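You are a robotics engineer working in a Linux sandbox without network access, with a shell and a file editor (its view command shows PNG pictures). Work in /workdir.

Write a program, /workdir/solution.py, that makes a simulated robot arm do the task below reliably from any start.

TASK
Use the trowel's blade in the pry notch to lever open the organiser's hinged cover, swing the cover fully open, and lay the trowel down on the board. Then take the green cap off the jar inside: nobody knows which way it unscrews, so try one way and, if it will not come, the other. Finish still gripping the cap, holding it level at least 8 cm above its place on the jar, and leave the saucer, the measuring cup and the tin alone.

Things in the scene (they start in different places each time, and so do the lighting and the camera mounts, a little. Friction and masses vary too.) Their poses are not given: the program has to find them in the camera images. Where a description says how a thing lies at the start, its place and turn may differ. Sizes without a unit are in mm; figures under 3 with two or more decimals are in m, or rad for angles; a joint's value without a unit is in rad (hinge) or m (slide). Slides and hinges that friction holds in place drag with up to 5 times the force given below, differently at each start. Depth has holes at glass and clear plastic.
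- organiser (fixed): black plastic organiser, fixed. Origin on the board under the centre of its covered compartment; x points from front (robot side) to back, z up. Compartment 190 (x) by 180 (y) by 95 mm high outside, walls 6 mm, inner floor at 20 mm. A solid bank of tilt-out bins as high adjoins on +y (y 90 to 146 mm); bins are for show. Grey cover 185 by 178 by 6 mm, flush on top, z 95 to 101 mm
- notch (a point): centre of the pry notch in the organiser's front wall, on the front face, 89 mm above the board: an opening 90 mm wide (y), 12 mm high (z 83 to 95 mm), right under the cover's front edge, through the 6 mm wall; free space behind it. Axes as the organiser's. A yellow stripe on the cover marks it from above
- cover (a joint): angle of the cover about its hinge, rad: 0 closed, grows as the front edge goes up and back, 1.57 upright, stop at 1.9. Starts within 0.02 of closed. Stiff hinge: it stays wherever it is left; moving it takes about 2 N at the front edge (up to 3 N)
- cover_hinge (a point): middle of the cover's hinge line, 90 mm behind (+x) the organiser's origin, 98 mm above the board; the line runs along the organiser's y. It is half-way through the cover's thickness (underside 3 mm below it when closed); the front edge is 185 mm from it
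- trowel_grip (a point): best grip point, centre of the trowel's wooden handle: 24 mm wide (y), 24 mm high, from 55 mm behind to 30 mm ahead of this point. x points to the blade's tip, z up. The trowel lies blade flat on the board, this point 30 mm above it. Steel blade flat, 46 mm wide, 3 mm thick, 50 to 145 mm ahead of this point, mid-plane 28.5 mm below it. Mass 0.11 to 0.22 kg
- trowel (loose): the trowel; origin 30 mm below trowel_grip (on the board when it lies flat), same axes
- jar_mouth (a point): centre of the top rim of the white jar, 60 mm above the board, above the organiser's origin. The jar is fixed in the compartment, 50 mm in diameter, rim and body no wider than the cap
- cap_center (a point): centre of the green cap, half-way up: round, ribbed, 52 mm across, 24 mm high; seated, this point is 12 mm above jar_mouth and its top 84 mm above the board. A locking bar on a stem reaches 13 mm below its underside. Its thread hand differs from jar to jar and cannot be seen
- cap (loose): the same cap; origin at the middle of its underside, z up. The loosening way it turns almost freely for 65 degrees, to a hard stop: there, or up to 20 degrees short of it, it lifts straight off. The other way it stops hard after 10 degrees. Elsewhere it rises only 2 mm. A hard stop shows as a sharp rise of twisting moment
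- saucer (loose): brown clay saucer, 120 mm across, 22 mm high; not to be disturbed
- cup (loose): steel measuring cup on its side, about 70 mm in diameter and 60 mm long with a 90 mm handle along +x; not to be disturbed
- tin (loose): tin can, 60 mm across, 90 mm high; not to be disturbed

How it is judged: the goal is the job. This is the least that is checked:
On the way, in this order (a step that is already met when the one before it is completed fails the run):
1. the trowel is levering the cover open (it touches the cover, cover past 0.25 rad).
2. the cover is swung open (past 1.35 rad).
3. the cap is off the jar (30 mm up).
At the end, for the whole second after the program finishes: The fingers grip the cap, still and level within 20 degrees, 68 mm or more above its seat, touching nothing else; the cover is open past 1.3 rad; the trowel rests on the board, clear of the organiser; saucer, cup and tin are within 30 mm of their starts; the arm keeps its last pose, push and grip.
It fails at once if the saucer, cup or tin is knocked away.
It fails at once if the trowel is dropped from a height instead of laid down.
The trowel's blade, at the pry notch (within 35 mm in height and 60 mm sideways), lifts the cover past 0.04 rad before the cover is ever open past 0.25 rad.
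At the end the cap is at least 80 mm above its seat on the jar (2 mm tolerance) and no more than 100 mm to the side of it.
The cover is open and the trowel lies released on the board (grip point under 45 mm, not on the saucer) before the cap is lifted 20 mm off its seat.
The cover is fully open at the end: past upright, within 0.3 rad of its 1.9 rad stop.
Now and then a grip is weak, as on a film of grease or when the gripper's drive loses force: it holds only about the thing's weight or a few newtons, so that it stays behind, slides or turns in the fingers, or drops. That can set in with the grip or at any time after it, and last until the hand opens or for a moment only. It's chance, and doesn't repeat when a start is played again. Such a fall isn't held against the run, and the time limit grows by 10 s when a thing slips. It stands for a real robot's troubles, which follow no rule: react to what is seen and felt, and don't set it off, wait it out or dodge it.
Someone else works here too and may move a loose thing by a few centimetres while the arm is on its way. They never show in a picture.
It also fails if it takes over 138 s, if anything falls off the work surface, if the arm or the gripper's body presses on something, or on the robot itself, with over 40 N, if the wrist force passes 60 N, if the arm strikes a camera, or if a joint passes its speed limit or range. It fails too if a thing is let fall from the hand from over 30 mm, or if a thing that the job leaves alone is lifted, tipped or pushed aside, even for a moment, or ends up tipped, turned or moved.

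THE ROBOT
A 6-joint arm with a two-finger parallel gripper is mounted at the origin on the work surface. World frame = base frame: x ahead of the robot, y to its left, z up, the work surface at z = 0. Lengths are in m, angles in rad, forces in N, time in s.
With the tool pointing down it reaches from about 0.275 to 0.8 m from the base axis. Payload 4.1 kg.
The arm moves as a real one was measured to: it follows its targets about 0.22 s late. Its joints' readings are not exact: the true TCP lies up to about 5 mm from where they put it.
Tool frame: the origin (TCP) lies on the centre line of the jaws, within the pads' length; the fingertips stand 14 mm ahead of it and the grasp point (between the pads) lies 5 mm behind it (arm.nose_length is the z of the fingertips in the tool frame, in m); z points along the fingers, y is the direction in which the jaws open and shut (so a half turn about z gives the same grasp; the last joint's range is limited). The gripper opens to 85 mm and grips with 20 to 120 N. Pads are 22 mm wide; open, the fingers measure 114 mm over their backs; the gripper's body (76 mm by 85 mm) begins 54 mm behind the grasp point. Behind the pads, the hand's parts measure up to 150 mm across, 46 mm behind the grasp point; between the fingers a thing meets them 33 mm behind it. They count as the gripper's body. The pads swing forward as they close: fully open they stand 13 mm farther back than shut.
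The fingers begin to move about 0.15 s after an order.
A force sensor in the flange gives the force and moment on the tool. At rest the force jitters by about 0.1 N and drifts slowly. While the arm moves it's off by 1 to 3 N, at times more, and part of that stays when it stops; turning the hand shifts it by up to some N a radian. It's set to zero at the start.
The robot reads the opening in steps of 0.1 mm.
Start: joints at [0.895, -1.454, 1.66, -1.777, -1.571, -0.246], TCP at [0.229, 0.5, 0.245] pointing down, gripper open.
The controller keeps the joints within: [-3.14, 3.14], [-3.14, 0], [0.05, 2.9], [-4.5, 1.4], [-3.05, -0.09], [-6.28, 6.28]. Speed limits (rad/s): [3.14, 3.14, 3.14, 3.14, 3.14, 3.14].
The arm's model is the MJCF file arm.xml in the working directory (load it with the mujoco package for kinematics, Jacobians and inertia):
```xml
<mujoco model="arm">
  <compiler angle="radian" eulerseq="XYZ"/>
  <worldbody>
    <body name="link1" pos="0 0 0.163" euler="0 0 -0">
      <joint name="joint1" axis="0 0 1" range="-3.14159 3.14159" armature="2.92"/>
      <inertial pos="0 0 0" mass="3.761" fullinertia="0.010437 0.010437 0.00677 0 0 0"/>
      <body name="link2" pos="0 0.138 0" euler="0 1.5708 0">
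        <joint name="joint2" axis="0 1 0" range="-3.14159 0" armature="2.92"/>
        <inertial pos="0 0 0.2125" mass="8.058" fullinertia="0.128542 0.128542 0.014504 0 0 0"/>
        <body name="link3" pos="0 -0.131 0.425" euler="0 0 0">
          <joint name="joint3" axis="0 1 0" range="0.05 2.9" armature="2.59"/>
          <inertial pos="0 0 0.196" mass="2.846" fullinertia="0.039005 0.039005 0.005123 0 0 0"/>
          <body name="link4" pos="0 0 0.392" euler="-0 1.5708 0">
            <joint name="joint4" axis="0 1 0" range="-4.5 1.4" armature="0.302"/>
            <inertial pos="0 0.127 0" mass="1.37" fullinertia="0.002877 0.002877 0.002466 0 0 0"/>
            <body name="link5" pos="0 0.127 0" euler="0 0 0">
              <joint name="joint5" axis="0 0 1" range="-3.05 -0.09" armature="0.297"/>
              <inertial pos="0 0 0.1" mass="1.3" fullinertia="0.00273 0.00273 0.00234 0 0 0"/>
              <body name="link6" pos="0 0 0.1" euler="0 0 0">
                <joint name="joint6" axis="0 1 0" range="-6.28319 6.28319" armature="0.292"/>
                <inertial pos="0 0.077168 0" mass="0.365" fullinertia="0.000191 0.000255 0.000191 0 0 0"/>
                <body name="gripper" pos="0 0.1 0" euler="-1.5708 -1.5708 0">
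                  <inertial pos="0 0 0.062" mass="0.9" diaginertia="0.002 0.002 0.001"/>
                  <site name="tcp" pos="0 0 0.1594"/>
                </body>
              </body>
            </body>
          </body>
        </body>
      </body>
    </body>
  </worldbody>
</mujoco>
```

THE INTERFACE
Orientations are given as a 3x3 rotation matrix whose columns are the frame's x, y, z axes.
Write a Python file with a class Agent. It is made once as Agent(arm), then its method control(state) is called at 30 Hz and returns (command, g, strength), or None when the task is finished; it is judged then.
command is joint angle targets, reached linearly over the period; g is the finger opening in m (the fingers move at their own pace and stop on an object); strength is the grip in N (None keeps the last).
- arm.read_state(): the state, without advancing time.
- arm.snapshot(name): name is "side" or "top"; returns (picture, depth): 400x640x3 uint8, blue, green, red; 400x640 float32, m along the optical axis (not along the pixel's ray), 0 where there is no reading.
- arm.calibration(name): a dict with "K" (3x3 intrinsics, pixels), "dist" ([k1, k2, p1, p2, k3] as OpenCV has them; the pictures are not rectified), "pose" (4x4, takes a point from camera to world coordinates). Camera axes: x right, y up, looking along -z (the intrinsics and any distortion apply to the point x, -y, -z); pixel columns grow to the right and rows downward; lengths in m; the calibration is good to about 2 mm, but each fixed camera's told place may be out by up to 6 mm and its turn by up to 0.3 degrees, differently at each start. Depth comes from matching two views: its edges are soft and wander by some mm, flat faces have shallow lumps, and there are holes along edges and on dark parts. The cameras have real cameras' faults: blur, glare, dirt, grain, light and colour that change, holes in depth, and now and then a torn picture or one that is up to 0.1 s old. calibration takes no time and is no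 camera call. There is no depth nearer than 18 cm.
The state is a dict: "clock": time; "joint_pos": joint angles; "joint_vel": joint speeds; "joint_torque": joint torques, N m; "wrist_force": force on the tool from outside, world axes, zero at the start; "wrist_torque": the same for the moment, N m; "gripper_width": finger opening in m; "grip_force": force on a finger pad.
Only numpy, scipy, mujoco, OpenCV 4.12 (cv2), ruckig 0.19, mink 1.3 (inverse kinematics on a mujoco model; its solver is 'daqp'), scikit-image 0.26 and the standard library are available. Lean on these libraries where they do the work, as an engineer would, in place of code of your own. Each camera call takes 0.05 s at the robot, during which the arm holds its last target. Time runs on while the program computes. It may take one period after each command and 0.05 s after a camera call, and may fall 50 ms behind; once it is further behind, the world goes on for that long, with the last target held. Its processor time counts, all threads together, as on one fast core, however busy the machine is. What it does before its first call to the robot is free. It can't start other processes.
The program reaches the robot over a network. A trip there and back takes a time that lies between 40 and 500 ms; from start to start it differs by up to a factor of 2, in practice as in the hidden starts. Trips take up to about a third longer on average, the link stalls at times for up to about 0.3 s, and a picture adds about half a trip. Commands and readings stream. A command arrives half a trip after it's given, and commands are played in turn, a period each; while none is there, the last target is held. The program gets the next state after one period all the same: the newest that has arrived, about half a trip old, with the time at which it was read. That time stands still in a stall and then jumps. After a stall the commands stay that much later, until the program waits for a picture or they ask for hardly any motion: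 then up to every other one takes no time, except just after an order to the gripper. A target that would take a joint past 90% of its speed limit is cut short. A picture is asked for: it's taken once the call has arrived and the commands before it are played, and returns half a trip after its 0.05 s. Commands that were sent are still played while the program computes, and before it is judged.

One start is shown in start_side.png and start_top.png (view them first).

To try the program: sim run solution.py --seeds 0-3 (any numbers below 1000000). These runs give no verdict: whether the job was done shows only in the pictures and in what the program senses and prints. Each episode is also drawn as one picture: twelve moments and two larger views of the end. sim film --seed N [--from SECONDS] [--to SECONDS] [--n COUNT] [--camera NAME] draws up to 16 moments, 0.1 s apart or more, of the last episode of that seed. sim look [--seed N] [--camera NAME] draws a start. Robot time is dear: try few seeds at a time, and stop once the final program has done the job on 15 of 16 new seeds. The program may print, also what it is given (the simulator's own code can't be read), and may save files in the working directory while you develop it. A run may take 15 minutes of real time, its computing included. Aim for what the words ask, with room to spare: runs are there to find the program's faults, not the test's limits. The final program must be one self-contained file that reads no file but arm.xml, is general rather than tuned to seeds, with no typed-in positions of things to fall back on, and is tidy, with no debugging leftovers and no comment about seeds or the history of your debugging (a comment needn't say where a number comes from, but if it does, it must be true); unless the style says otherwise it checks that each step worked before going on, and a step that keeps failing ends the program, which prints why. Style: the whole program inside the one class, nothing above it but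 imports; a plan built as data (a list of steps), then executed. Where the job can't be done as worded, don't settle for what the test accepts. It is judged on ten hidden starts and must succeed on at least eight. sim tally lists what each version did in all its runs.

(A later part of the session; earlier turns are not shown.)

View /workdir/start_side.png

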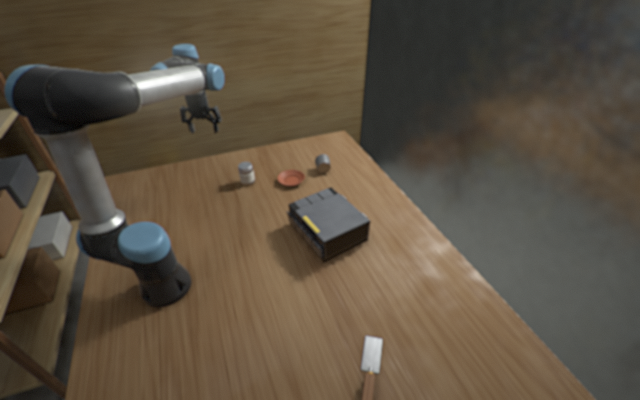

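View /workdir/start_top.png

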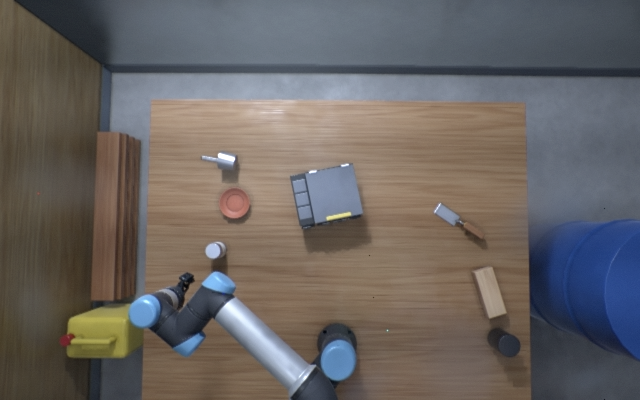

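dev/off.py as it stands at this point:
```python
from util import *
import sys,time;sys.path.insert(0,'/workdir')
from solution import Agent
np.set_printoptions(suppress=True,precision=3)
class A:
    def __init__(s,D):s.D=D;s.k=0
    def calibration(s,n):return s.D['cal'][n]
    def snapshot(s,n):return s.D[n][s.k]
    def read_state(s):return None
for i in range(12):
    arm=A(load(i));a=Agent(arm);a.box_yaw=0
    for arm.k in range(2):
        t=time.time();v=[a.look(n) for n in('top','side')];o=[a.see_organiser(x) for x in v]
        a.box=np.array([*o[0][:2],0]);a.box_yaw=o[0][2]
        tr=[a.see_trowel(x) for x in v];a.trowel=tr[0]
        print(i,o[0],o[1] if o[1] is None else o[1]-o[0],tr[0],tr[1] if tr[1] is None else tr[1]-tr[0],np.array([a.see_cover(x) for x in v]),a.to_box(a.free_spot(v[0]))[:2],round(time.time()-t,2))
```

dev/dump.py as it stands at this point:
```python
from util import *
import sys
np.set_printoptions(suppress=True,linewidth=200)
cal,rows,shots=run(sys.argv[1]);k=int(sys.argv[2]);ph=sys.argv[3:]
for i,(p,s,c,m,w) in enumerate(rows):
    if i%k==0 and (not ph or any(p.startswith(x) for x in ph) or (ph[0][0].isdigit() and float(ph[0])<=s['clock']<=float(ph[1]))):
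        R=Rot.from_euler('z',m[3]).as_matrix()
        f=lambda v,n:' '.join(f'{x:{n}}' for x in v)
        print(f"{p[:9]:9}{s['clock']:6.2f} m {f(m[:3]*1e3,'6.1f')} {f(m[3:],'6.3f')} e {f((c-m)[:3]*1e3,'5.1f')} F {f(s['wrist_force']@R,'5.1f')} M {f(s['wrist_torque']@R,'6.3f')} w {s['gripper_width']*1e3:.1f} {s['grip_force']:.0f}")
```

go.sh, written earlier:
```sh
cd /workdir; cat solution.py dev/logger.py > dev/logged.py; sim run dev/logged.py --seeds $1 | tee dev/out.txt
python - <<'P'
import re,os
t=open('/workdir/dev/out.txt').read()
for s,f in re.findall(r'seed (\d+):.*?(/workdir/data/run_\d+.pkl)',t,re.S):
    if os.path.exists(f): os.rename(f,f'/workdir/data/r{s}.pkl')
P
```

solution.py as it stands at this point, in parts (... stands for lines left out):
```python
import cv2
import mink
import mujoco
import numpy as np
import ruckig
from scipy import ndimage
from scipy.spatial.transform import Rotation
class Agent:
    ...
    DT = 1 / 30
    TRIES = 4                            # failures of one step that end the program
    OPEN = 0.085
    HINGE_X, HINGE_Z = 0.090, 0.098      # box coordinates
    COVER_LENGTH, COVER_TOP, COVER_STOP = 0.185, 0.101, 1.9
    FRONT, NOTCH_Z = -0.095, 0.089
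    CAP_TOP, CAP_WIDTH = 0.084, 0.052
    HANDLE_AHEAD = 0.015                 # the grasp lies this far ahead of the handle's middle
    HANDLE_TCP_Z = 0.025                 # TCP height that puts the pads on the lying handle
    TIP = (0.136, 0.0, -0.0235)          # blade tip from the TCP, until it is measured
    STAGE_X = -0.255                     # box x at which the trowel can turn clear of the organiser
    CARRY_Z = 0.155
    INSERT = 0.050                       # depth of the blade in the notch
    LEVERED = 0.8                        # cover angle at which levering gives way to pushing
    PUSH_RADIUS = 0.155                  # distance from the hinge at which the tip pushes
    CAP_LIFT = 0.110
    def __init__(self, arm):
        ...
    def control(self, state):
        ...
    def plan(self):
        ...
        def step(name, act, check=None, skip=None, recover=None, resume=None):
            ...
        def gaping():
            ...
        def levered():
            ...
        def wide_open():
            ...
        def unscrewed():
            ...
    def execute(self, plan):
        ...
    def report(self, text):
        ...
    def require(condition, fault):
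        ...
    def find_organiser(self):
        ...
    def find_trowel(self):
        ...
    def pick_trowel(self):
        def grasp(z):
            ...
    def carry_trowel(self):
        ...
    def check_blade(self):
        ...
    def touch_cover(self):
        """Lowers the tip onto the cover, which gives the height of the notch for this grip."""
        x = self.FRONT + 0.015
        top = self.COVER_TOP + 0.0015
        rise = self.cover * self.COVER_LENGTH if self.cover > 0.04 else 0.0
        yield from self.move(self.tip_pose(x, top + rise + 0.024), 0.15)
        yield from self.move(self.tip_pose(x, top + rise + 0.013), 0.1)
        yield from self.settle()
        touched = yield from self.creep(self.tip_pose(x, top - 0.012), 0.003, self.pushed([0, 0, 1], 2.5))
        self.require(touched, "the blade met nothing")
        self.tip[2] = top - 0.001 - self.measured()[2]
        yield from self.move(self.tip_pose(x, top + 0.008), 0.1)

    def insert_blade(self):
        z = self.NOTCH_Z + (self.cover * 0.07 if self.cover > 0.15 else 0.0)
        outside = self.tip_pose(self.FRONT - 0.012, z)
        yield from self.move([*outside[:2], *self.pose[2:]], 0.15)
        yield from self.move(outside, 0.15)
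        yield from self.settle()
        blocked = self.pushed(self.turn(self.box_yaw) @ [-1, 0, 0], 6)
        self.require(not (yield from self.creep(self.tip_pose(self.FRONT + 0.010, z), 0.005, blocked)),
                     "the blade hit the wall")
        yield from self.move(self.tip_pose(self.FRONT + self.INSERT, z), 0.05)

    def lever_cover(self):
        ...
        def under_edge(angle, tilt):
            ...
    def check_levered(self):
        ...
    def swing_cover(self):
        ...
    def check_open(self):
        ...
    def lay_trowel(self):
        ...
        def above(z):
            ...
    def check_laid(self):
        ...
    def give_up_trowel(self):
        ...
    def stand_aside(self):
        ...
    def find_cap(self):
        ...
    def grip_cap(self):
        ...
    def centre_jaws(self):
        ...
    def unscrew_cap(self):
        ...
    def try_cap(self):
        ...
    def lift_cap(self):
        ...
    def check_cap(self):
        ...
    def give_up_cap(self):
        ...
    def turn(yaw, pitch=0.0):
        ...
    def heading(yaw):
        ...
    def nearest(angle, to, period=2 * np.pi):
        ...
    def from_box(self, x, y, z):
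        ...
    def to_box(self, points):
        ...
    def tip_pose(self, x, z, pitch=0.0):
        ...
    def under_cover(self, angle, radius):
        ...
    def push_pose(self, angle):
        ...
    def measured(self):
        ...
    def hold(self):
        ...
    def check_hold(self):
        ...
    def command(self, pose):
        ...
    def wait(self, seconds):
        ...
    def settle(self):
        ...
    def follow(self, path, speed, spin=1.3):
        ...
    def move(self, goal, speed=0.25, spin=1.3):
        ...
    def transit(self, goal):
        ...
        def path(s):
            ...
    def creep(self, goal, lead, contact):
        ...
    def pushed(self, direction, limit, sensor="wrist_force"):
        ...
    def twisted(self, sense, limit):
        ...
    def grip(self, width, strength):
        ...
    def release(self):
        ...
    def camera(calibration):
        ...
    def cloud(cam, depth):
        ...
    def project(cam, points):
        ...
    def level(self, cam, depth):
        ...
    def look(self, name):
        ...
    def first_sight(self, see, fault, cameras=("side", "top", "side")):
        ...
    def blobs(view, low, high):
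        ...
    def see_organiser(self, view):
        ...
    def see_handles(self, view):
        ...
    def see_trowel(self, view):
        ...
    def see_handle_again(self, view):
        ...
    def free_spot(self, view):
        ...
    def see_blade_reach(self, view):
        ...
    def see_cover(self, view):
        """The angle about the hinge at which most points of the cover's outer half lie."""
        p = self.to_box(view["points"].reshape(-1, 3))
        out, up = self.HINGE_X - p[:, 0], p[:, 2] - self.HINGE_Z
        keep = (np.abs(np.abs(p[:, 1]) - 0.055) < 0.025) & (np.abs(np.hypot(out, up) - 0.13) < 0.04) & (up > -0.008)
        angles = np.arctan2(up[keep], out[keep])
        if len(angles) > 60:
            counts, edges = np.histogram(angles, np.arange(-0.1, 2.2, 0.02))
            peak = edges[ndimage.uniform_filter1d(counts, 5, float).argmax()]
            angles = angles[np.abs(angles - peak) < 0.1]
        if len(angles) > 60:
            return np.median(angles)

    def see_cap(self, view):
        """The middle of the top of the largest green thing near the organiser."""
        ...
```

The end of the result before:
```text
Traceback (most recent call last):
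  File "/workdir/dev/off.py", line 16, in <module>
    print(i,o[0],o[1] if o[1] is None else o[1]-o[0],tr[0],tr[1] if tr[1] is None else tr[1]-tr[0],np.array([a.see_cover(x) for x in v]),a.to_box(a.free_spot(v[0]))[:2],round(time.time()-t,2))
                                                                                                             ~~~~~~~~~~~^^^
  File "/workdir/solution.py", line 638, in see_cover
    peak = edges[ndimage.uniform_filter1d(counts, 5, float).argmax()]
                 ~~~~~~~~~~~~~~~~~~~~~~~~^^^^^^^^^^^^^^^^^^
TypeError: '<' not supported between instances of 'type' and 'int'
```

```bash
cd /workdir; sed -i 's/uniform_filter1d(counts, 5, float)/uniform_filter1d(counts.astype(float), 5)/' solution.py; python dev/off.py
```

```text
0 [ 0.562  0.022 -0.234] [-0.002 -0.    -0.002] [ 0.485 -0.305  0.045 -1.549] [ 0.001 -0.005 -0.001  0.023] [0.031 0.031] [-0.22 -0.22] 0.06
0 [ 0.562  0.022 -0.243] [-0.002  0.     0.001] [ 0.485 -0.307  0.047 -1.55 ] [-0.    -0.003 -0.003  0.032] [0.025 0.04 ] [-0.22 -0.22] 0.05
1 [0.561 0.127 0.212] [ 0.005 -0.001  0.002] [ 0.412 -0.416  0.043  1.87 ] [ 0.003 -0.002  0.001 -0.037] [0.03  0.033] [-0.22 -0.22] 0.06
1 [0.561 0.128 0.212] [ 0.007 -0.     0.009] [ 0.413 -0.417  0.043  1.862] [ 0.003 -0.002  0.001 -0.033] [0.031 0.029] [-0.22 -0.22] 0.05
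2 [ 0.597 -0.046 -0.212] [0.001 0.001 0.004] [ 0.463 -0.328  0.042  0.706] [ 0.001  0.     0.    -0.015] [0.043 0.033] [-0.22 -0.22] 0.07
2 [ 0.596 -0.045 -0.23 ] [ 0.    -0.003  0.014] [ 0.462 -0.328  0.044  0.705] [ 0.001 -0.002 -0.002 -0.018] [0.041 0.03 ] [-0.22 -0.22] 0.05
3 [ 0.539 -0.015  0.045] [ 0.002  0.002 -0.012] [ 0.464 -0.335  0.044  1.28 ] [ 0.001  0.004 -0.001 -0.03 ] [0.036 0.036] [-0.22 -0.22] 0.07
3 [ 0.54  -0.015  0.043] [ 0.001  0.004 -0.015] [ 0.465 -0.331  0.046  1.276] [ 0.001  0.    -0.003 -0.021] [0.036 0.044] [-0.22 -0.22] 0.05
4 [ 0.6   -0.031 -0.207] [-0.    -0.001 -0.014] [ 0.459 -0.33   0.04   1.884] [ 0.001 -0.004  0.004  0.009] [0.034 0.047] [-0.22 -0.22] 0.06
4 [ 0.6   -0.03  -0.216] [-0.    -0.002 -0.002] [ 0.46  -0.328  0.043  1.891] [ 0.002 -0.007  0.     0.016] [0.039 0.038] [-0.22 -0.22] 0.05
5 [ 0.553  0.132 -0.102] [-0.009  0.001 -0.038] [ 0.466 -0.516  0.042  1.459] [-0.     0.002  0.001  0.021] [0.032 0.035] [-0.22 -0.22] 0.06
5 [ 0.553  0.132 -0.102] [-0.008  0.001 -0.011] [ 0.465 -0.512  0.043  1.454] [ 0.001 -0.001  0.     0.024] [0.04  0.039] [-0.22 -0.22] 0.05
6 [ 0.544  0.042 -0.083] [0.    0.001 0.01 ] [ 0.534 -0.477  0.043  1.901] [-0.004 -0.     0.001 -0.036] [0.023 0.024] [-0.22 -0.22] 0.06
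6 [ 0.546  0.043 -0.071] [-0.001  0.003  0.01 ] [ 0.533 -0.474  0.042  1.895] [-0.002 -0.003  0.001 -0.012] [0.013 0.025] [-0.22 -0.22] 0.05
7 [ 0.554  0.051 -0.142] [-0.002  0.003 -0.003] [ 0.42  -0.215  0.044 -0.221] [-0.001  0.001 -0.001  0.022] [0.044 0.027] [-0.22 -0.22] 0.07
7 [ 0.554  0.051 -0.152] [-0.     0.004  0.002] [ 0.418 -0.214  0.044 -0.217] [ 0.004  0.    -0.002  0.003] [0.039 0.043] [-0.22 -0.22] 0.05
8 [ 0.625 -0.001  0.152] [ 0.002 -0.003 -0.018] [ 0.397 -0.294  0.043  1.046] [-0.002 -0.01   0.001  0.003] [0.035 0.04 ] [-0.22 -0.22] 0.07
8 [0.626 0.001 0.145] [ 0.001 -0.005  0.009] [ 0.394 -0.299  0.042  1.058] [ 0.    -0.005  0.002 -0.017] [0.027 0.037] [-0.22 -0.22] 0.05
9 [0.575 0.055 0.131] [-0.009 -0.004  0.007] [ 0.514 -0.334  0.042  1.881] [-0.01  -0.004  0.003 -0.009] [0.044 0.034] [-0.22 -0.22] 0.07
9 [0.575 0.055 0.142] [-0.009 -0.004  0.009] [ 0.514 -0.333  0.042  1.883] [-0.011 -0.004  0.002 -0.021] [0.045 0.036] [-0.22 -0.22] 0.05
10 [ 0.621  0.017 -0.188] [-0.004  0.003  0.02 ] [ 0.57  -0.265  0.04   2.019] [-0.002  0.002  0.001 -0.002] [0.045 0.037] [-0.22 -0.22] 0.06
10 [ 0.621  0.019 -0.186] [-0.004  0.001  0.008] [ 0.568 -0.268  0.04   1.991] [-0.002  0.004  0.004  0.015] [0.046 0.033] [-0.22 -0.22] 0.05
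11 [ 0.586 -0.027 -0.219] [ 0.    -0.005 -0.027] [ 0.527 -0.444  0.039 -2.457] [-0.004 -0.003  0.003  0.044] [0.024 0.021] [-0.22 -0.22] 0.06
11 [ 0.586 -0.027 -0.22 ] [-0.    -0.003 -0.025] [ 0.528 -0.442  0.041 -2.451] [-0.003 -0.004  0.001  0.043] [0.029 0.028] [-0.22 -0.22] 0.05
```

```bash
cd /workdir; python - <<'E'
s=open('solution.py').read()
def rep(a,b):
    global s
    assert s.count(a)==1,a
    s=s.replace(a,b)
rep('''        top = self.COVER_TOP + 0.0015
        rise = self.cover * self.COVER_LENGTH if self.cover > 0.04 else 0.0
''','''        top = self.COVER_TOP + 0.0015 + self.cover * (self.HINGE_X - x)
''')
s=s.replace("top + rise + ","top + ")
rep("z = self.NOTCH_Z + (self.cover * 0.07 if self.cover > 0.15 else 0.0)","z = self.NOTCH_Z + min(self.cover, 0.3) * 0.07")
rep('''        if len(angles) > 60:
            return np.median(angles)
''','''        if len(angles) > 60:
            x, _, z = self.to_box(view["cam"]["t"])
            face = np.median(angles)
            angle = face - 0.025 * np.sign(np.arctan2(z - self.HINGE_Z, self.HINGE_X - x) - face)
            return angle if angle > 0.04 else 0.0
''')
rep('''"""The angle about the hinge at which most points of the cover's outer half lie."""''','''"""The angle about the hinge at which most points lie, less half the cover's thickness."""''')
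open('solution.py','w').write(s)
E
bash dev/go.sh 3-5
```

```text
seed 3: ran (106.27 s)
  peaks (forces smoothed over 0.04 s; joint_speed as a share of its limit): {'wrist_N': 43.48, 'joint_speed': 0.61}; upsets: ['trowel was moved 25 mm at 4.1 s']
  printed:
    /workdir/data/run_46423826.pkl
      0.0 s  find the organiser
      1.1 s  find the trowel
      1.8 s  pick up the trowel
            see_handle_again [ 0.4527 -0.3104  0.0432  1.2775]
      9.4 s  carry it to the notch
            see_blade_reach 0.1409
     12.7 s  feel the cover's height
     17.5 s  slide the blade in
     23.7 s  lever the cover
            see_cover 0.8055
     29.1 s  swing the cover open
            see_cover 1.9182
     38.9 s  lay the trowel down
            see_trowel [ 0.3199 -0.2399  0.044   0.0832]
     47.9 s  find the cap
            see_cap [0.5461 0.0013 0.0813]
     48.5 s  grip the cap
     60.1 s  unscrew the cap
     60.2 s  could not unscrew the cap: the grip has gone weak
     62.6 s  find the cap
            see_cap [5.455e-01 3.000e-04 8.240e-02]
     63.3 s  grip the cap
     74.7 s  unscrew the cap
     74.8 s  could not unscrew the cap: the grip has gone weak
     77.3 s  find the cap
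            see_cap [ 0.541  -0.015   0.0834]
     78.0 s  grip the cap
     89.7 s  unscrew the cap
     89.9 s  could not unscrew the cap: the grip has gone weak
     92.5 s  find the cap
            see_cap [ 0.5423 -0.0133  0.0824]
     93.2 s  grip the cap
    104.5 s  unscrew the cap
    104.6 s  could not unscrew the cap: the grip has gone weak
    104.6 s  giving up, as this step keeps failing
seed 4: stopped at 148.01 s: out of time (148.01 s, 0.06 s of it while the program computed)
  peaks (forces smoothed over 0.04 s; joint_speed as a share of its limit): {'wrist_N': 38.06, 'joint_speed': 0.59}
  printed:
    /workdir/data/run_45420378.pkl
      0.0 s  find the organiser
      0.9 s  find the trowel
      1.5 s  pick up the trowel
            see_handle_again [ 0.4599 -0.3342  0.0431  1.867 ]
      8.8 s  carry it to the notch
            see_blade_reach 0.1311
     12.7 s  feel the cover's height
     15.7 s  slide the blade in
     21.4 s  lever the cover
            see_cover 0.7996
     26.6 s  swing the cover open
            see_cover 1.9112
     34.3 s  lay the trowel down
            see_trowel [ 0.3251 -0.2033  0.043  -0.1855]
     42.1 s  find the cap
            see_cap [ 0.604  -0.0238  0.0798]
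     42.6 s  grip the cap
     52.9 s  could not grip the cap: the fingers closed to 59 mm
     55.3 s  find the cap
            see_cap [ 0.5974 -0.0283  0.082 ]
     55.8 s  grip the cap
     66.4 s  unscrew the cap
     69.0 s  could not unscrew the cap: the grip has gone weak
     71.3 s  find the cap
            see_cap [ 0.6025 -0.0186  0.0802]
     71.9 s  grip the cap
     83.4 s  unscrew the cap
     96.3 s  could not unscrew the cap: it comes off neither way
     98.7 s  find the cap
            see_cap [ 0.6041 -0.0309  0.0816]
     99.2 s  grip the cap
    109.7 s  unscrew the cap
    123.1 s  could not unscrew the cap: it comes off neither way
    125.5 s  find the cap
            see_cap [ 0.6089 -0.0246  0.0815]
    126.0 s  grip the cap
    136.4 s  could not grip the cap: the fingers closed to 59 mm
    138.8 s  find the cap
            see_cap [ 0.6045 -0.0177  0.0802]
    139.3 s  grip the cap
seed 5: stopped at 50.03 s: the force at the wrist passed 60 N (50.03 s, 0.05 s of it while the program computed)
  peaks (forces smoothed over 0.04 s; joint_speed as a share of its limit): {'wrist_N': 62.43, 'joint_speed': 0.66}
  printed:
    /workdir/data/run_44135357.pkl
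      0.0 s  find the organiser
      1.0 s  find the trowel
      1.6 s  pick up the trowel
            see_handle_again [ 0.4667 -0.5148  0.0433  1.4712]
      9.7 s  carry it to the notch
            see_blade_reach 0.1334
     14.1 s  feel the cover's height
     18.7 s  slide the blade in
     24.7 s  lever the cover
            see_cover 0.7843
     29.9 s  swing the cover open
            see_cover 1.8904
     38.4 s  lay the trowel down
            see_trowel [ 0.2912 -0.0591  0.0435 -0.1596]
     46.9 s  find the cap
            see_cap [0.5601 0.1592 0.077 ]
     47.5 s  grip the cap
seed 3 drawn, picture: /workdir/pics/film_18_3.png
seed 4 drawn, picture: /workdir/pics/film_18_4.png
seed 5 drawn, picture: /workdir/pics/film_18_5.png
3 run
```

```bash
cd /workdir; python dev/dump.py 3 5 48 61; echo; python dev/dump.py 5 4 47.5 51
```

View /workdir/pics/film_18_5.png

```text
grip the  48.71 m  326.1  -22.6  190.0  0.045  0.000 e   0.3   0.0  -0.1 F   0.3  -2.0  -0.5 M -0.012  0.001 -0.009 w 85.0 0
grip the  48.88 m  326.1  -22.6  190.0  0.045  0.000 e  10.4   0.5  -2.7 F   0.4  -1.8  -0.4 M -0.017 -0.005 -0.029 w 85.0 0
grip the  49.04 m  326.1  -22.6  190.0  0.045  0.000 e  37.0   1.7  -9.5 F   0.3  -1.8  -0.6 M -0.006 -0.009 -0.009 w 85.0 0
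grip the  49.21 m  326.1  -22.6  190.0  0.046 -0.000 e  66.6   3.0 -17.1 F   0.4  -2.0  -0.6 M -0.020  0.011 -0.021 w 85.0 0
grip the  49.38 m  329.3  -22.5  189.2  0.069  0.000 e  93.1   4.2 -23.9 F  -0.5  -2.0   0.2 M -0.021  0.087 -0.018 w 85.0 0
grip the  49.55 m  343.7  -22.1  185.9  0.175  0.000 e 108.3   5.1 -28.1 F  -0.7  -1.1   0.9 M -0.010  0.067 -0.011 w 85.0 0
grip the  49.72 m  367.7  -21.2  180.0  0.351  0.000 e 113.9   5.6 -29.9 F  -1.0  -1.5  -0.2 M -0.007  0.026 -0.005 w 85.0 0
grip the  49.88 m  395.9  -20.0  173.0  0.557  0.000 e 115.3   5.8 -30.4 F  -1.4  -1.2  -0.3 M  0.003  0.018 -0.002 w 85.0 0
grip the  50.04 m  423.7  -18.8  165.9  0.760 -0.000 e 111.0   5.6 -29.3 F  -1.9   0.8  -0.7 M  0.013 -0.008 -0.001 w 85.0 0
grip the  50.22 m  454.8  -17.3  157.9  0.987 -0.000 e  86.0   4.4 -22.9 F  -1.1   0.1  -0.1 M  0.003  0.023 -0.002 w 85.0 0
grip the  50.38 m  482.6  -16.0  150.7  1.190 -0.000 e  58.2   3.1 -17.1 F  -0.5   0.9  -0.1 M  0.011  0.003  0.017 w 85.0 0
grip the  50.55 m  511.8  -14.6  143.1  1.403  0.000 e  29.1   1.7 -21.5 F   0.1   0.6  -0.2 M -0.033 -0.001  0.015 w 85.0 0
grip the  50.72 m  531.1  -13.6  137.8  1.543  0.000 e   9.8   0.6 -35.8 F  -0.2   0.8  -0.5 M -0.067 -0.020  0.004 w 85.0 0
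grip the  50.88 m  538.2  -13.1  135.4  1.596 -0.000 e   2.7   0.2 -52.5 F  -0.0   1.0  -0.2 M -0.002 -0.004 -0.000 w 85.0 0
grip the  51.05 m  540.4  -13.0  129.9  1.612 -0.000 e   0.5   0.1 -56.3 F   0.3   0.4   0.7 M  0.001 -0.003  0.011 w 85.0 0
grip the  51.22 m  540.9  -13.0  116.6  1.615 -0.000 e  -0.1   0.1 -43.6 F   0.1   1.1  -0.3 M  0.007  0.001  0.011 w 85.0 0
grip the  51.38 m  541.1  -13.0   98.6  1.616 -0.000 e  -0.2   0.1 -25.6 F   0.1   0.6  -0.1 M  0.001  0.003 -0.006 w 85.0 0
grip the  51.53 m  540.9  -12.9   84.2  1.616  0.000 e  -0.1   0.0 -11.2 F   0.2   0.5  -0.8 M -0.003  0.003 -0.004 w 85.0 0
grip the  51.72 m  540.8  -12.9   75.6  1.616  0.000 e   0.0   0.0  -2.6 F   0.2   0.4   0.2 M  0.009 -0.014 -0.011 w 85.0 0
grip the  51.88 m  540.8  -12.9   73.7  1.616  0.000 e   0.0   0.0  -0.7 F   0.3   0.6   0.1 M  0.012 -0.012  0.001 w 78.0 0
grip the  52.05 m  540.9  -12.9   73.1  1.616  0.000 e   0.0   0.0  -0.1 F   0.2   0.4   0.1 M  0.016 -0.009 -0.001 w 78.0 0
grip the  52.22 m  540.9  -12.9   73.0  1.616  0.000 e   0.0   0.0  -0.0 F   0.3   0.4  -0.1 M -0.003 -0.007  0.021 w 78.0 0
grip the  52.38 m  540.9  -12.9   73.0  1.616  0.000 e   0.0   0.0  -0.0 F   0.3   0.5   0.2 M  0.012  0.003  0.014 w 78.0 0
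grip the  52.54 m  540.9  -12.9   73.0  1.616 -0.000 e  -0.0  -0.0  -0.0 F   0.3   0.6  -0.1 M -0.003 -0.006 -0.008 w 77.2 0
grip the  52.72 m  540.9  -12.9   73.0  1.616  0.000 e   0.0   0.0   0.0 F   0.4   0.6   0.1 M  0.000 -0.011  0.004 w 72.9 0
grip the  52.88 m  540.9  -12.9   73.0  1.616 -0.000 e   0.0  -0.0  -0.0 F   0.1   0.7   0.1 M  0.015 -0.010  0.018 w 71.0 0
grip the  53.05 m  540.9  -12.9   73.0  1.616 -0.000 e  -0.0  -0.0  -0.0 F   0.3   0.8   0.0 M  0.012  0.002  0.011 w 71.0 0
grip the  53.19 m  540.9  -12.9   73.0  1.616  0.000 e   0.0  -0.0   0.0 F   0.2   0.6   0.0 M  0.002 -0.022 -0.001 w 69.0 0
grip the  53.38 m  540.9  -12.9   73.0  1.616  0.000 e   0.0  -0.0   0.0 F   0.5   0.5  -0.0 M  0.012 -0.007  0.008 w 64.8 0
grip the  53.54 m  540.9  -12.9   73.0  1.616  0.000 e   0.0  -0.0   0.0 F   0.4   0.7   0.1 M  0.020 -0.016  0.023 w 63.9 0
grip the  53.71 m  540.9  -12.9   73.0  1.616  0.000 e   0.0  -0.0   0.0 F   0.3   0.9   0.3 M  0.013 -0.004  0.007 w 63.8 0
grip the  53.88 m  540.9  -12.9   73.0  1.616  0.000 e   0.0  -0.0   0.0 F   0.2   0.7  -0.1 M  0.004  0.010  0.008 w 60.6 0
grip the  54.03 m  540.9  -12.9   73.0  1.616  0.000 e   0.0  -0.0   0.0 F   0.3   0.6  -0.1 M  0.010 -0.013  0.009 w 57.1 0
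grip the  54.22 m  540.9  -12.9   73.0  1.616  0.000 e   0.0   0.0   0.0 F   0.4   0.9  -0.1 M  0.017 -0.009  0.010 w 56.8 0
grip the  54.38 m  540.9  -12.9   73.0  1.616 -0.000 e  -0.0  -0.0  -0.0 F   0.4   0.5   0.1 M  0.011 -0.008 -0.006 w 55.5 0
grip the  54.54 m  540.9  -12.9   73.0  1.616 -0.000 e  -0.0   0.0  -0.0 F   0.4   0.5   0.0 M -0.032 -0.007  0.001 w 52.8 0
grip the  54.68 m  541.0  -12.9   73.2  1.616 -0.000 e  -0.6   0.0  -0.2 F   0.6   1.4   3.6 M  0.202 -0.044 -0.005 w 51.3 20
grip the  54.88 m  541.0  -12.9   73.1  1.616 -0.000 e  -1.1  -0.0  -0.1 F   0.1   1.0  -0.2 M  0.006  0.015 -0.009 w 51.4 14
grip the  55.04 m  540.9  -12.9   73.1  1.616 -0.000 e  -1.1  -0.0  -0.1 F  -0.3   0.6   0.8 M -0.024  0.015  0.019 w 51.6 11
grip the  55.21 m  540.8  -12.9   73.0  1.616 -0.000 e  -1.0  -0.0  -0.0 F  -0.0   0.6   0.2 M  0.003 -0.024  0.019 w 53.4 0
grip the  55.38 m  540.3  -12.9   73.0  1.616 -0.000 e  -0.4  -0.0  -0.0 F  -0.0   0.9   0.2 M  0.019 -0.012  0.010 w 53.5 0
grip the  55.55 m  540.0  -13.0   73.0  1.610 -0.000 e  -0.1  -0.0  -0.0 F  -0.1   1.0  -0.1 M  0.014 -0.006  0.009 w 63.0 0
grip the  55.70 m  539.9  -13.0   73.0  1.548 -0.000 e  -0.0   0.0  -0.0 F  -0.2   0.5  -0.1 M  0.004 -0.016 -0.003 w 78.0 0
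grip the  55.88 m  539.9  -13.0   73.0  1.359 -0.000 e  -0.0  -0.0  -0.0 F   0.6  -0.3  -0.3 M  0.006 -0.008 -0.000 w 78.0 0
grip the  56.03 m  539.9  -13.0   73.0  1.129  0.000 e  -0.0  -0.0   0.0 F  -0.1  -0.3   0.4 M  0.002 -0.006  0.001 w 78.0 0
grip the  56.22 m  539.9  -13.0   73.0  0.842  0.000 e  -0.0  -0.0  -0.0 F  -0.6  -0.4  -0.1 M  0.006  0.006 -0.012 w 78.0 0
grip the  56.38 m  539.9  -13.0   73.0  0.590 -0.000 e   0.0  -0.0  -0.0 F  -0.4  -1.2   0.3 M -0.012 -0.012  0.001 w 78.0 0
grip the  56.54 m  539.9  -13.0   73.0  0.332  0.000 e  -0.0   0.0  -0.0 F  -0.2  -0.5  -0.3 M -0.008 -0.004 -0.003 w 78.0 0
grip the  56.72 m  539.9  -13.0   73.0  0.140 -0.000 e  -0.0  -0.0   0.0 F   0.4  -1.5  -0.4 M -0.017 -0.012 -0.033 w 78.0 0
grip the  56.88 m  539.9  -13.0   73.0  0.072 -0.000 e   0.0  -0.0   0.0 F   0.4  -2.3   0.0 M -0.018 -0.006 -0.015 w 78.0 0
grip the  57.04 m  539.9  -13.0   73.0  0.052 -0.000 e  -0.0  -0.0   0.0 F   0.5  -2.0  -0.2 M -0.020 -0.014 -0.016 w 78.0 0
grip the  57.21 m  539.9  -13.0   73.0  0.047 -0.000 e  -0.0  -0.0   0.0 F   0.5  -1.4   0.2 M -0.027 -0.011 -0.028 w 78.0 0
grip the  57.37 m  539.9  -13.0   73.0  0.046  0.000 e  -0.0  -0.0  -0.0 F   0.7  -1.5  -0.1 M -0.021 -0.002 -0.022 w 78.0 0
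grip the  57.52 m  539.9  -13.0   73.0  0.045  0.000 e  -0.0  -0.0  -0.0 F   0.7  -1.6  -0.0 M -0.027 -0.023 -0.019 w 78.0 0
grip the  57.71 m  539.9  -13.0   73.0  0.045 -0.000 e   0.0   0.0   0.0 F   0.9  -1.7   0.1 M -0.015 -0.003 -0.008 w 78.0 0
grip the  57.88 m  539.9  -13.0   73.0  0.045 -0.000 e   0.0  -0.0   0.0 F   0.8  -1.7   0.0 M -0.002  0.009 -0.016 w 75.1 0
grip the  58.04 m  539.9  -13.0   73.0  0.045 -0.000 e   0.0  -0.0  -0.0 F   1.1  -1.7   0.0 M -0.013 -0.009 -0.003 w 71.2 0
grip the  58.21 m  539.9  -13.0   73.0  0.045  0.000 e  -0.0   0.0  -0.0 F   0.8  -1.4   0.2 M -0.027 -0.008 -0.004 w 71.0 0
grip the  58.38 m  539.9  -13.0   73.0  0.045  0.000 e  -0.0   0.0  -0.0 F   0.6  -1.6   0.1 M -0.016  0.006 -0.016 w 69.9 0
grip the  58.55 m  539.9  -13.0   73.0  0.045 -0.000 e   0.0  -0.0  -0.0 F   0.8  -1.7   0.1 M -0.020 -0.001  0.002 w 66.3 0
grip the  58.69 m  539.9  -13.0   73.0  0.045  0.000 e  -0.0  -0.0  -0.0 F   0.8  -1.5   0.1 M -0.016 -0.005 -0.006 w 63.9 0
grip the  58.88 m  539.9  -13.0   73.0  0.045  0.000 e  -0.0  -0.0  -0.0 F   0.4  -1.7  -0.1 M -0.008 -0.006 -0.005 w 63.9 0
grip the  59.05 m  539.9  -13.0   73.0  0.045  0.000 e  -0.0   0.0  -0.0 F   0.5  -1.6  -0.0 M -0.027 -0.014  0.000 w 61.2 0
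grip the  59.21 m  539.9  -13.0   73.0  0.045 -0.000 e   0.0   0.0   0.0 F   0.8  -1.7  -0.2 M -0.025 -0.009 -0.007 w 57.4 0
grip the  59.38 m  539.9  -13.0   73.0  0.045  0.000 e  -0.0   0.0  -0.0 F   0.7  -1.8   0.0 M -0.057  0.003 -0.028 w 56.8 0
grip the  59.53 m  539.9  -13.0   73.0  0.045  0.000 e  -0.0   0.0  -0.0 F   0.5  -2.0   0.0 M -0.064 -0.002 -0.015 w 56.8 0
grip the  59.69 m  539.9  -13.2   73.1  0.045  0.000 e  -0.1  -0.0  -0.1 F  -0.2  -5.5   4.0 M -1.196  0.236 -0.040 w 53.2 2
grip the  59.88 m  540.1  -13.6   73.5  0.045  0.001 e  -0.2  -1.3  -0.5 F  -1.6  -6.7   5.8 M -1.505  0.516 -0.051 w 51.3 20
grip the  60.02 m  540.1  -13.6   73.5  0.045  0.001 e  -0.2  -1.5  -0.5 F  -2.2  -6.6   5.8 M -1.504  0.526 -0.033 w 51.3 20
could not 60.22 m  540.1  -13.7   73.5  0.045  0.001 e  -0.2  -1.5  -0.5 F   0.2  -6.6   0.3 M -1.365 -0.017 -0.043 w 51.8 7
could not 60.38 m  539.9  -13.7   73.0  0.045  0.000 e   0.1  -1.4  -0.0 F   0.1  -1.6  -0.7 M -0.011  0.005 -0.008 w 56.2 0
could not 60.55 m  539.9  -14.7   73.0  0.045 -0.000 e   0.0  -0.5   0.0 F   0.1  -1.4   0.0 M -0.016  0.011 -0.012 w 56.2 0
could not 60.70 m  540.1  -15.0   73.2  0.048  0.001 e  -0.2  -0.1  -0.2 F   0.3  -1.1   2.3 M  0.077  0.002 -0.039 w 51.1 21
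could not 60.88 m  540.0  -15.1   73.0  0.073  0.000 e  -0.0  -0.0   0.3 F   0.1  -1.4  -0.1 M -0.003 -0.007 -0.002 w 65.4 0

grip the  47.63 m  336.3  157.1  190.0 -0.111 -0.000 e   0.4   0.0  -0.1 F   3.5  -1.1  -0.1 M -0.049 -0.207 -0.104 w 85.0 0
grip the  47.77 m  336.3  157.1  190.0 -0.111  0.000 e  11.2   0.1  -2.8 F   3.5  -1.1  -0.2 M -0.051 -0.203 -0.097 w 85.0 0
grip the  47.90 m  336.3  157.1  190.0 -0.111 -0.000 e  41.5   0.4 -10.2 F   3.5  -1.0  -0.0 M -0.061 -0.218 -0.099 w 85.0 0
grip the  48.02 m  336.3  157.1  190.0 -0.111  0.000 e  80.1   0.8 -19.7 F   3.4  -1.0  -0.2 M -0.059 -0.217 -0.086 w 85.0 0
grip the  48.16 m  337.5  157.1  189.7 -0.111  0.000 e 117.8   1.2 -29.0 F   2.8  -1.2  -0.1 M -0.082 -0.133 -0.094 w 85.0 0
grip the  48.27 m  343.8  157.2  188.4 -0.111  0.000 e 150.3   1.4 -37.2 F   2.1  -1.3   0.4 M -0.077 -0.051 -0.069 w 85.0 0
grip the  48.42 m  369.4  157.5  182.8 -0.111  0.001 e 162.2   1.4 -40.8 F   1.0  -1.2  -0.5 M -0.053 -0.064 -0.072 w 85.0 0
grip the  48.55 m  400.0  157.8  175.8 -0.111  0.000 e 155.0   1.4 -39.6 F   2.0  -1.8   0.7 M -0.068 -0.150 -0.068 w 85.0 0
grip the  48.70 m  441.5  158.2  166.0 -0.111  0.000 e 118.6   1.0 -31.0 F   3.6  -1.6   0.2 M -0.077 -0.156 -0.058 w 85.0 0
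grip the  48.83 m  479.8  158.6  156.6 -0.111 -0.000 e  80.3   0.6 -22.2 F   3.3  -1.5   1.3 M -0.013 -0.198 -0.095 w 85.0 0
grip the  48.97 m  516.0  158.9  147.5 -0.111 -0.000 e  44.1   0.4 -19.5 F   3.5  -1.4  -0.3 M -0.033 -0.278 -0.075 w 85.0 0
grip the  49.10 m  541.7  159.0  140.3 -0.111 -0.000 e  18.4   0.2 -26.3 F   3.9  -0.4   0.1 M -0.067 -0.322 -0.061 w 85.0 0
grip the  49.23 m  553.7  159.1  136.7 -0.111 -0.000 e   6.3   0.1 -38.7 F   3.8  -0.4  -0.4 M -0.033 -0.255 -0.080 w 85.0 0
grip the  49.36 m  557.9  159.2  134.9 -0.111  0.000 e   2.1   0.0 -52.7 F   3.3  -1.0   0.6 M -0.075 -0.203 -0.087 w 85.0 0
grip the  49.48 m  559.5  159.2  130.3 -0.111  0.000 e   0.6   0.0 -60.2 F   3.5  -0.9   0.9 M -0.047 -0.191 -0.080 w 85.0 0
grip the  49.63 m  560.1  159.2  118.4 -0.111  0.000 e  -0.0  -0.0 -52.3 F   3.3  -0.4   0.6 M -0.026 -0.185 -0.086 w 85.0 0
grip the  49.77 m  560.2  159.2  104.2 -0.111  0.000 e  -0.2  -0.0 -38.2 F   3.4  -1.0   1.2 M -0.045 -0.197 -0.100 w 85.0 0
```

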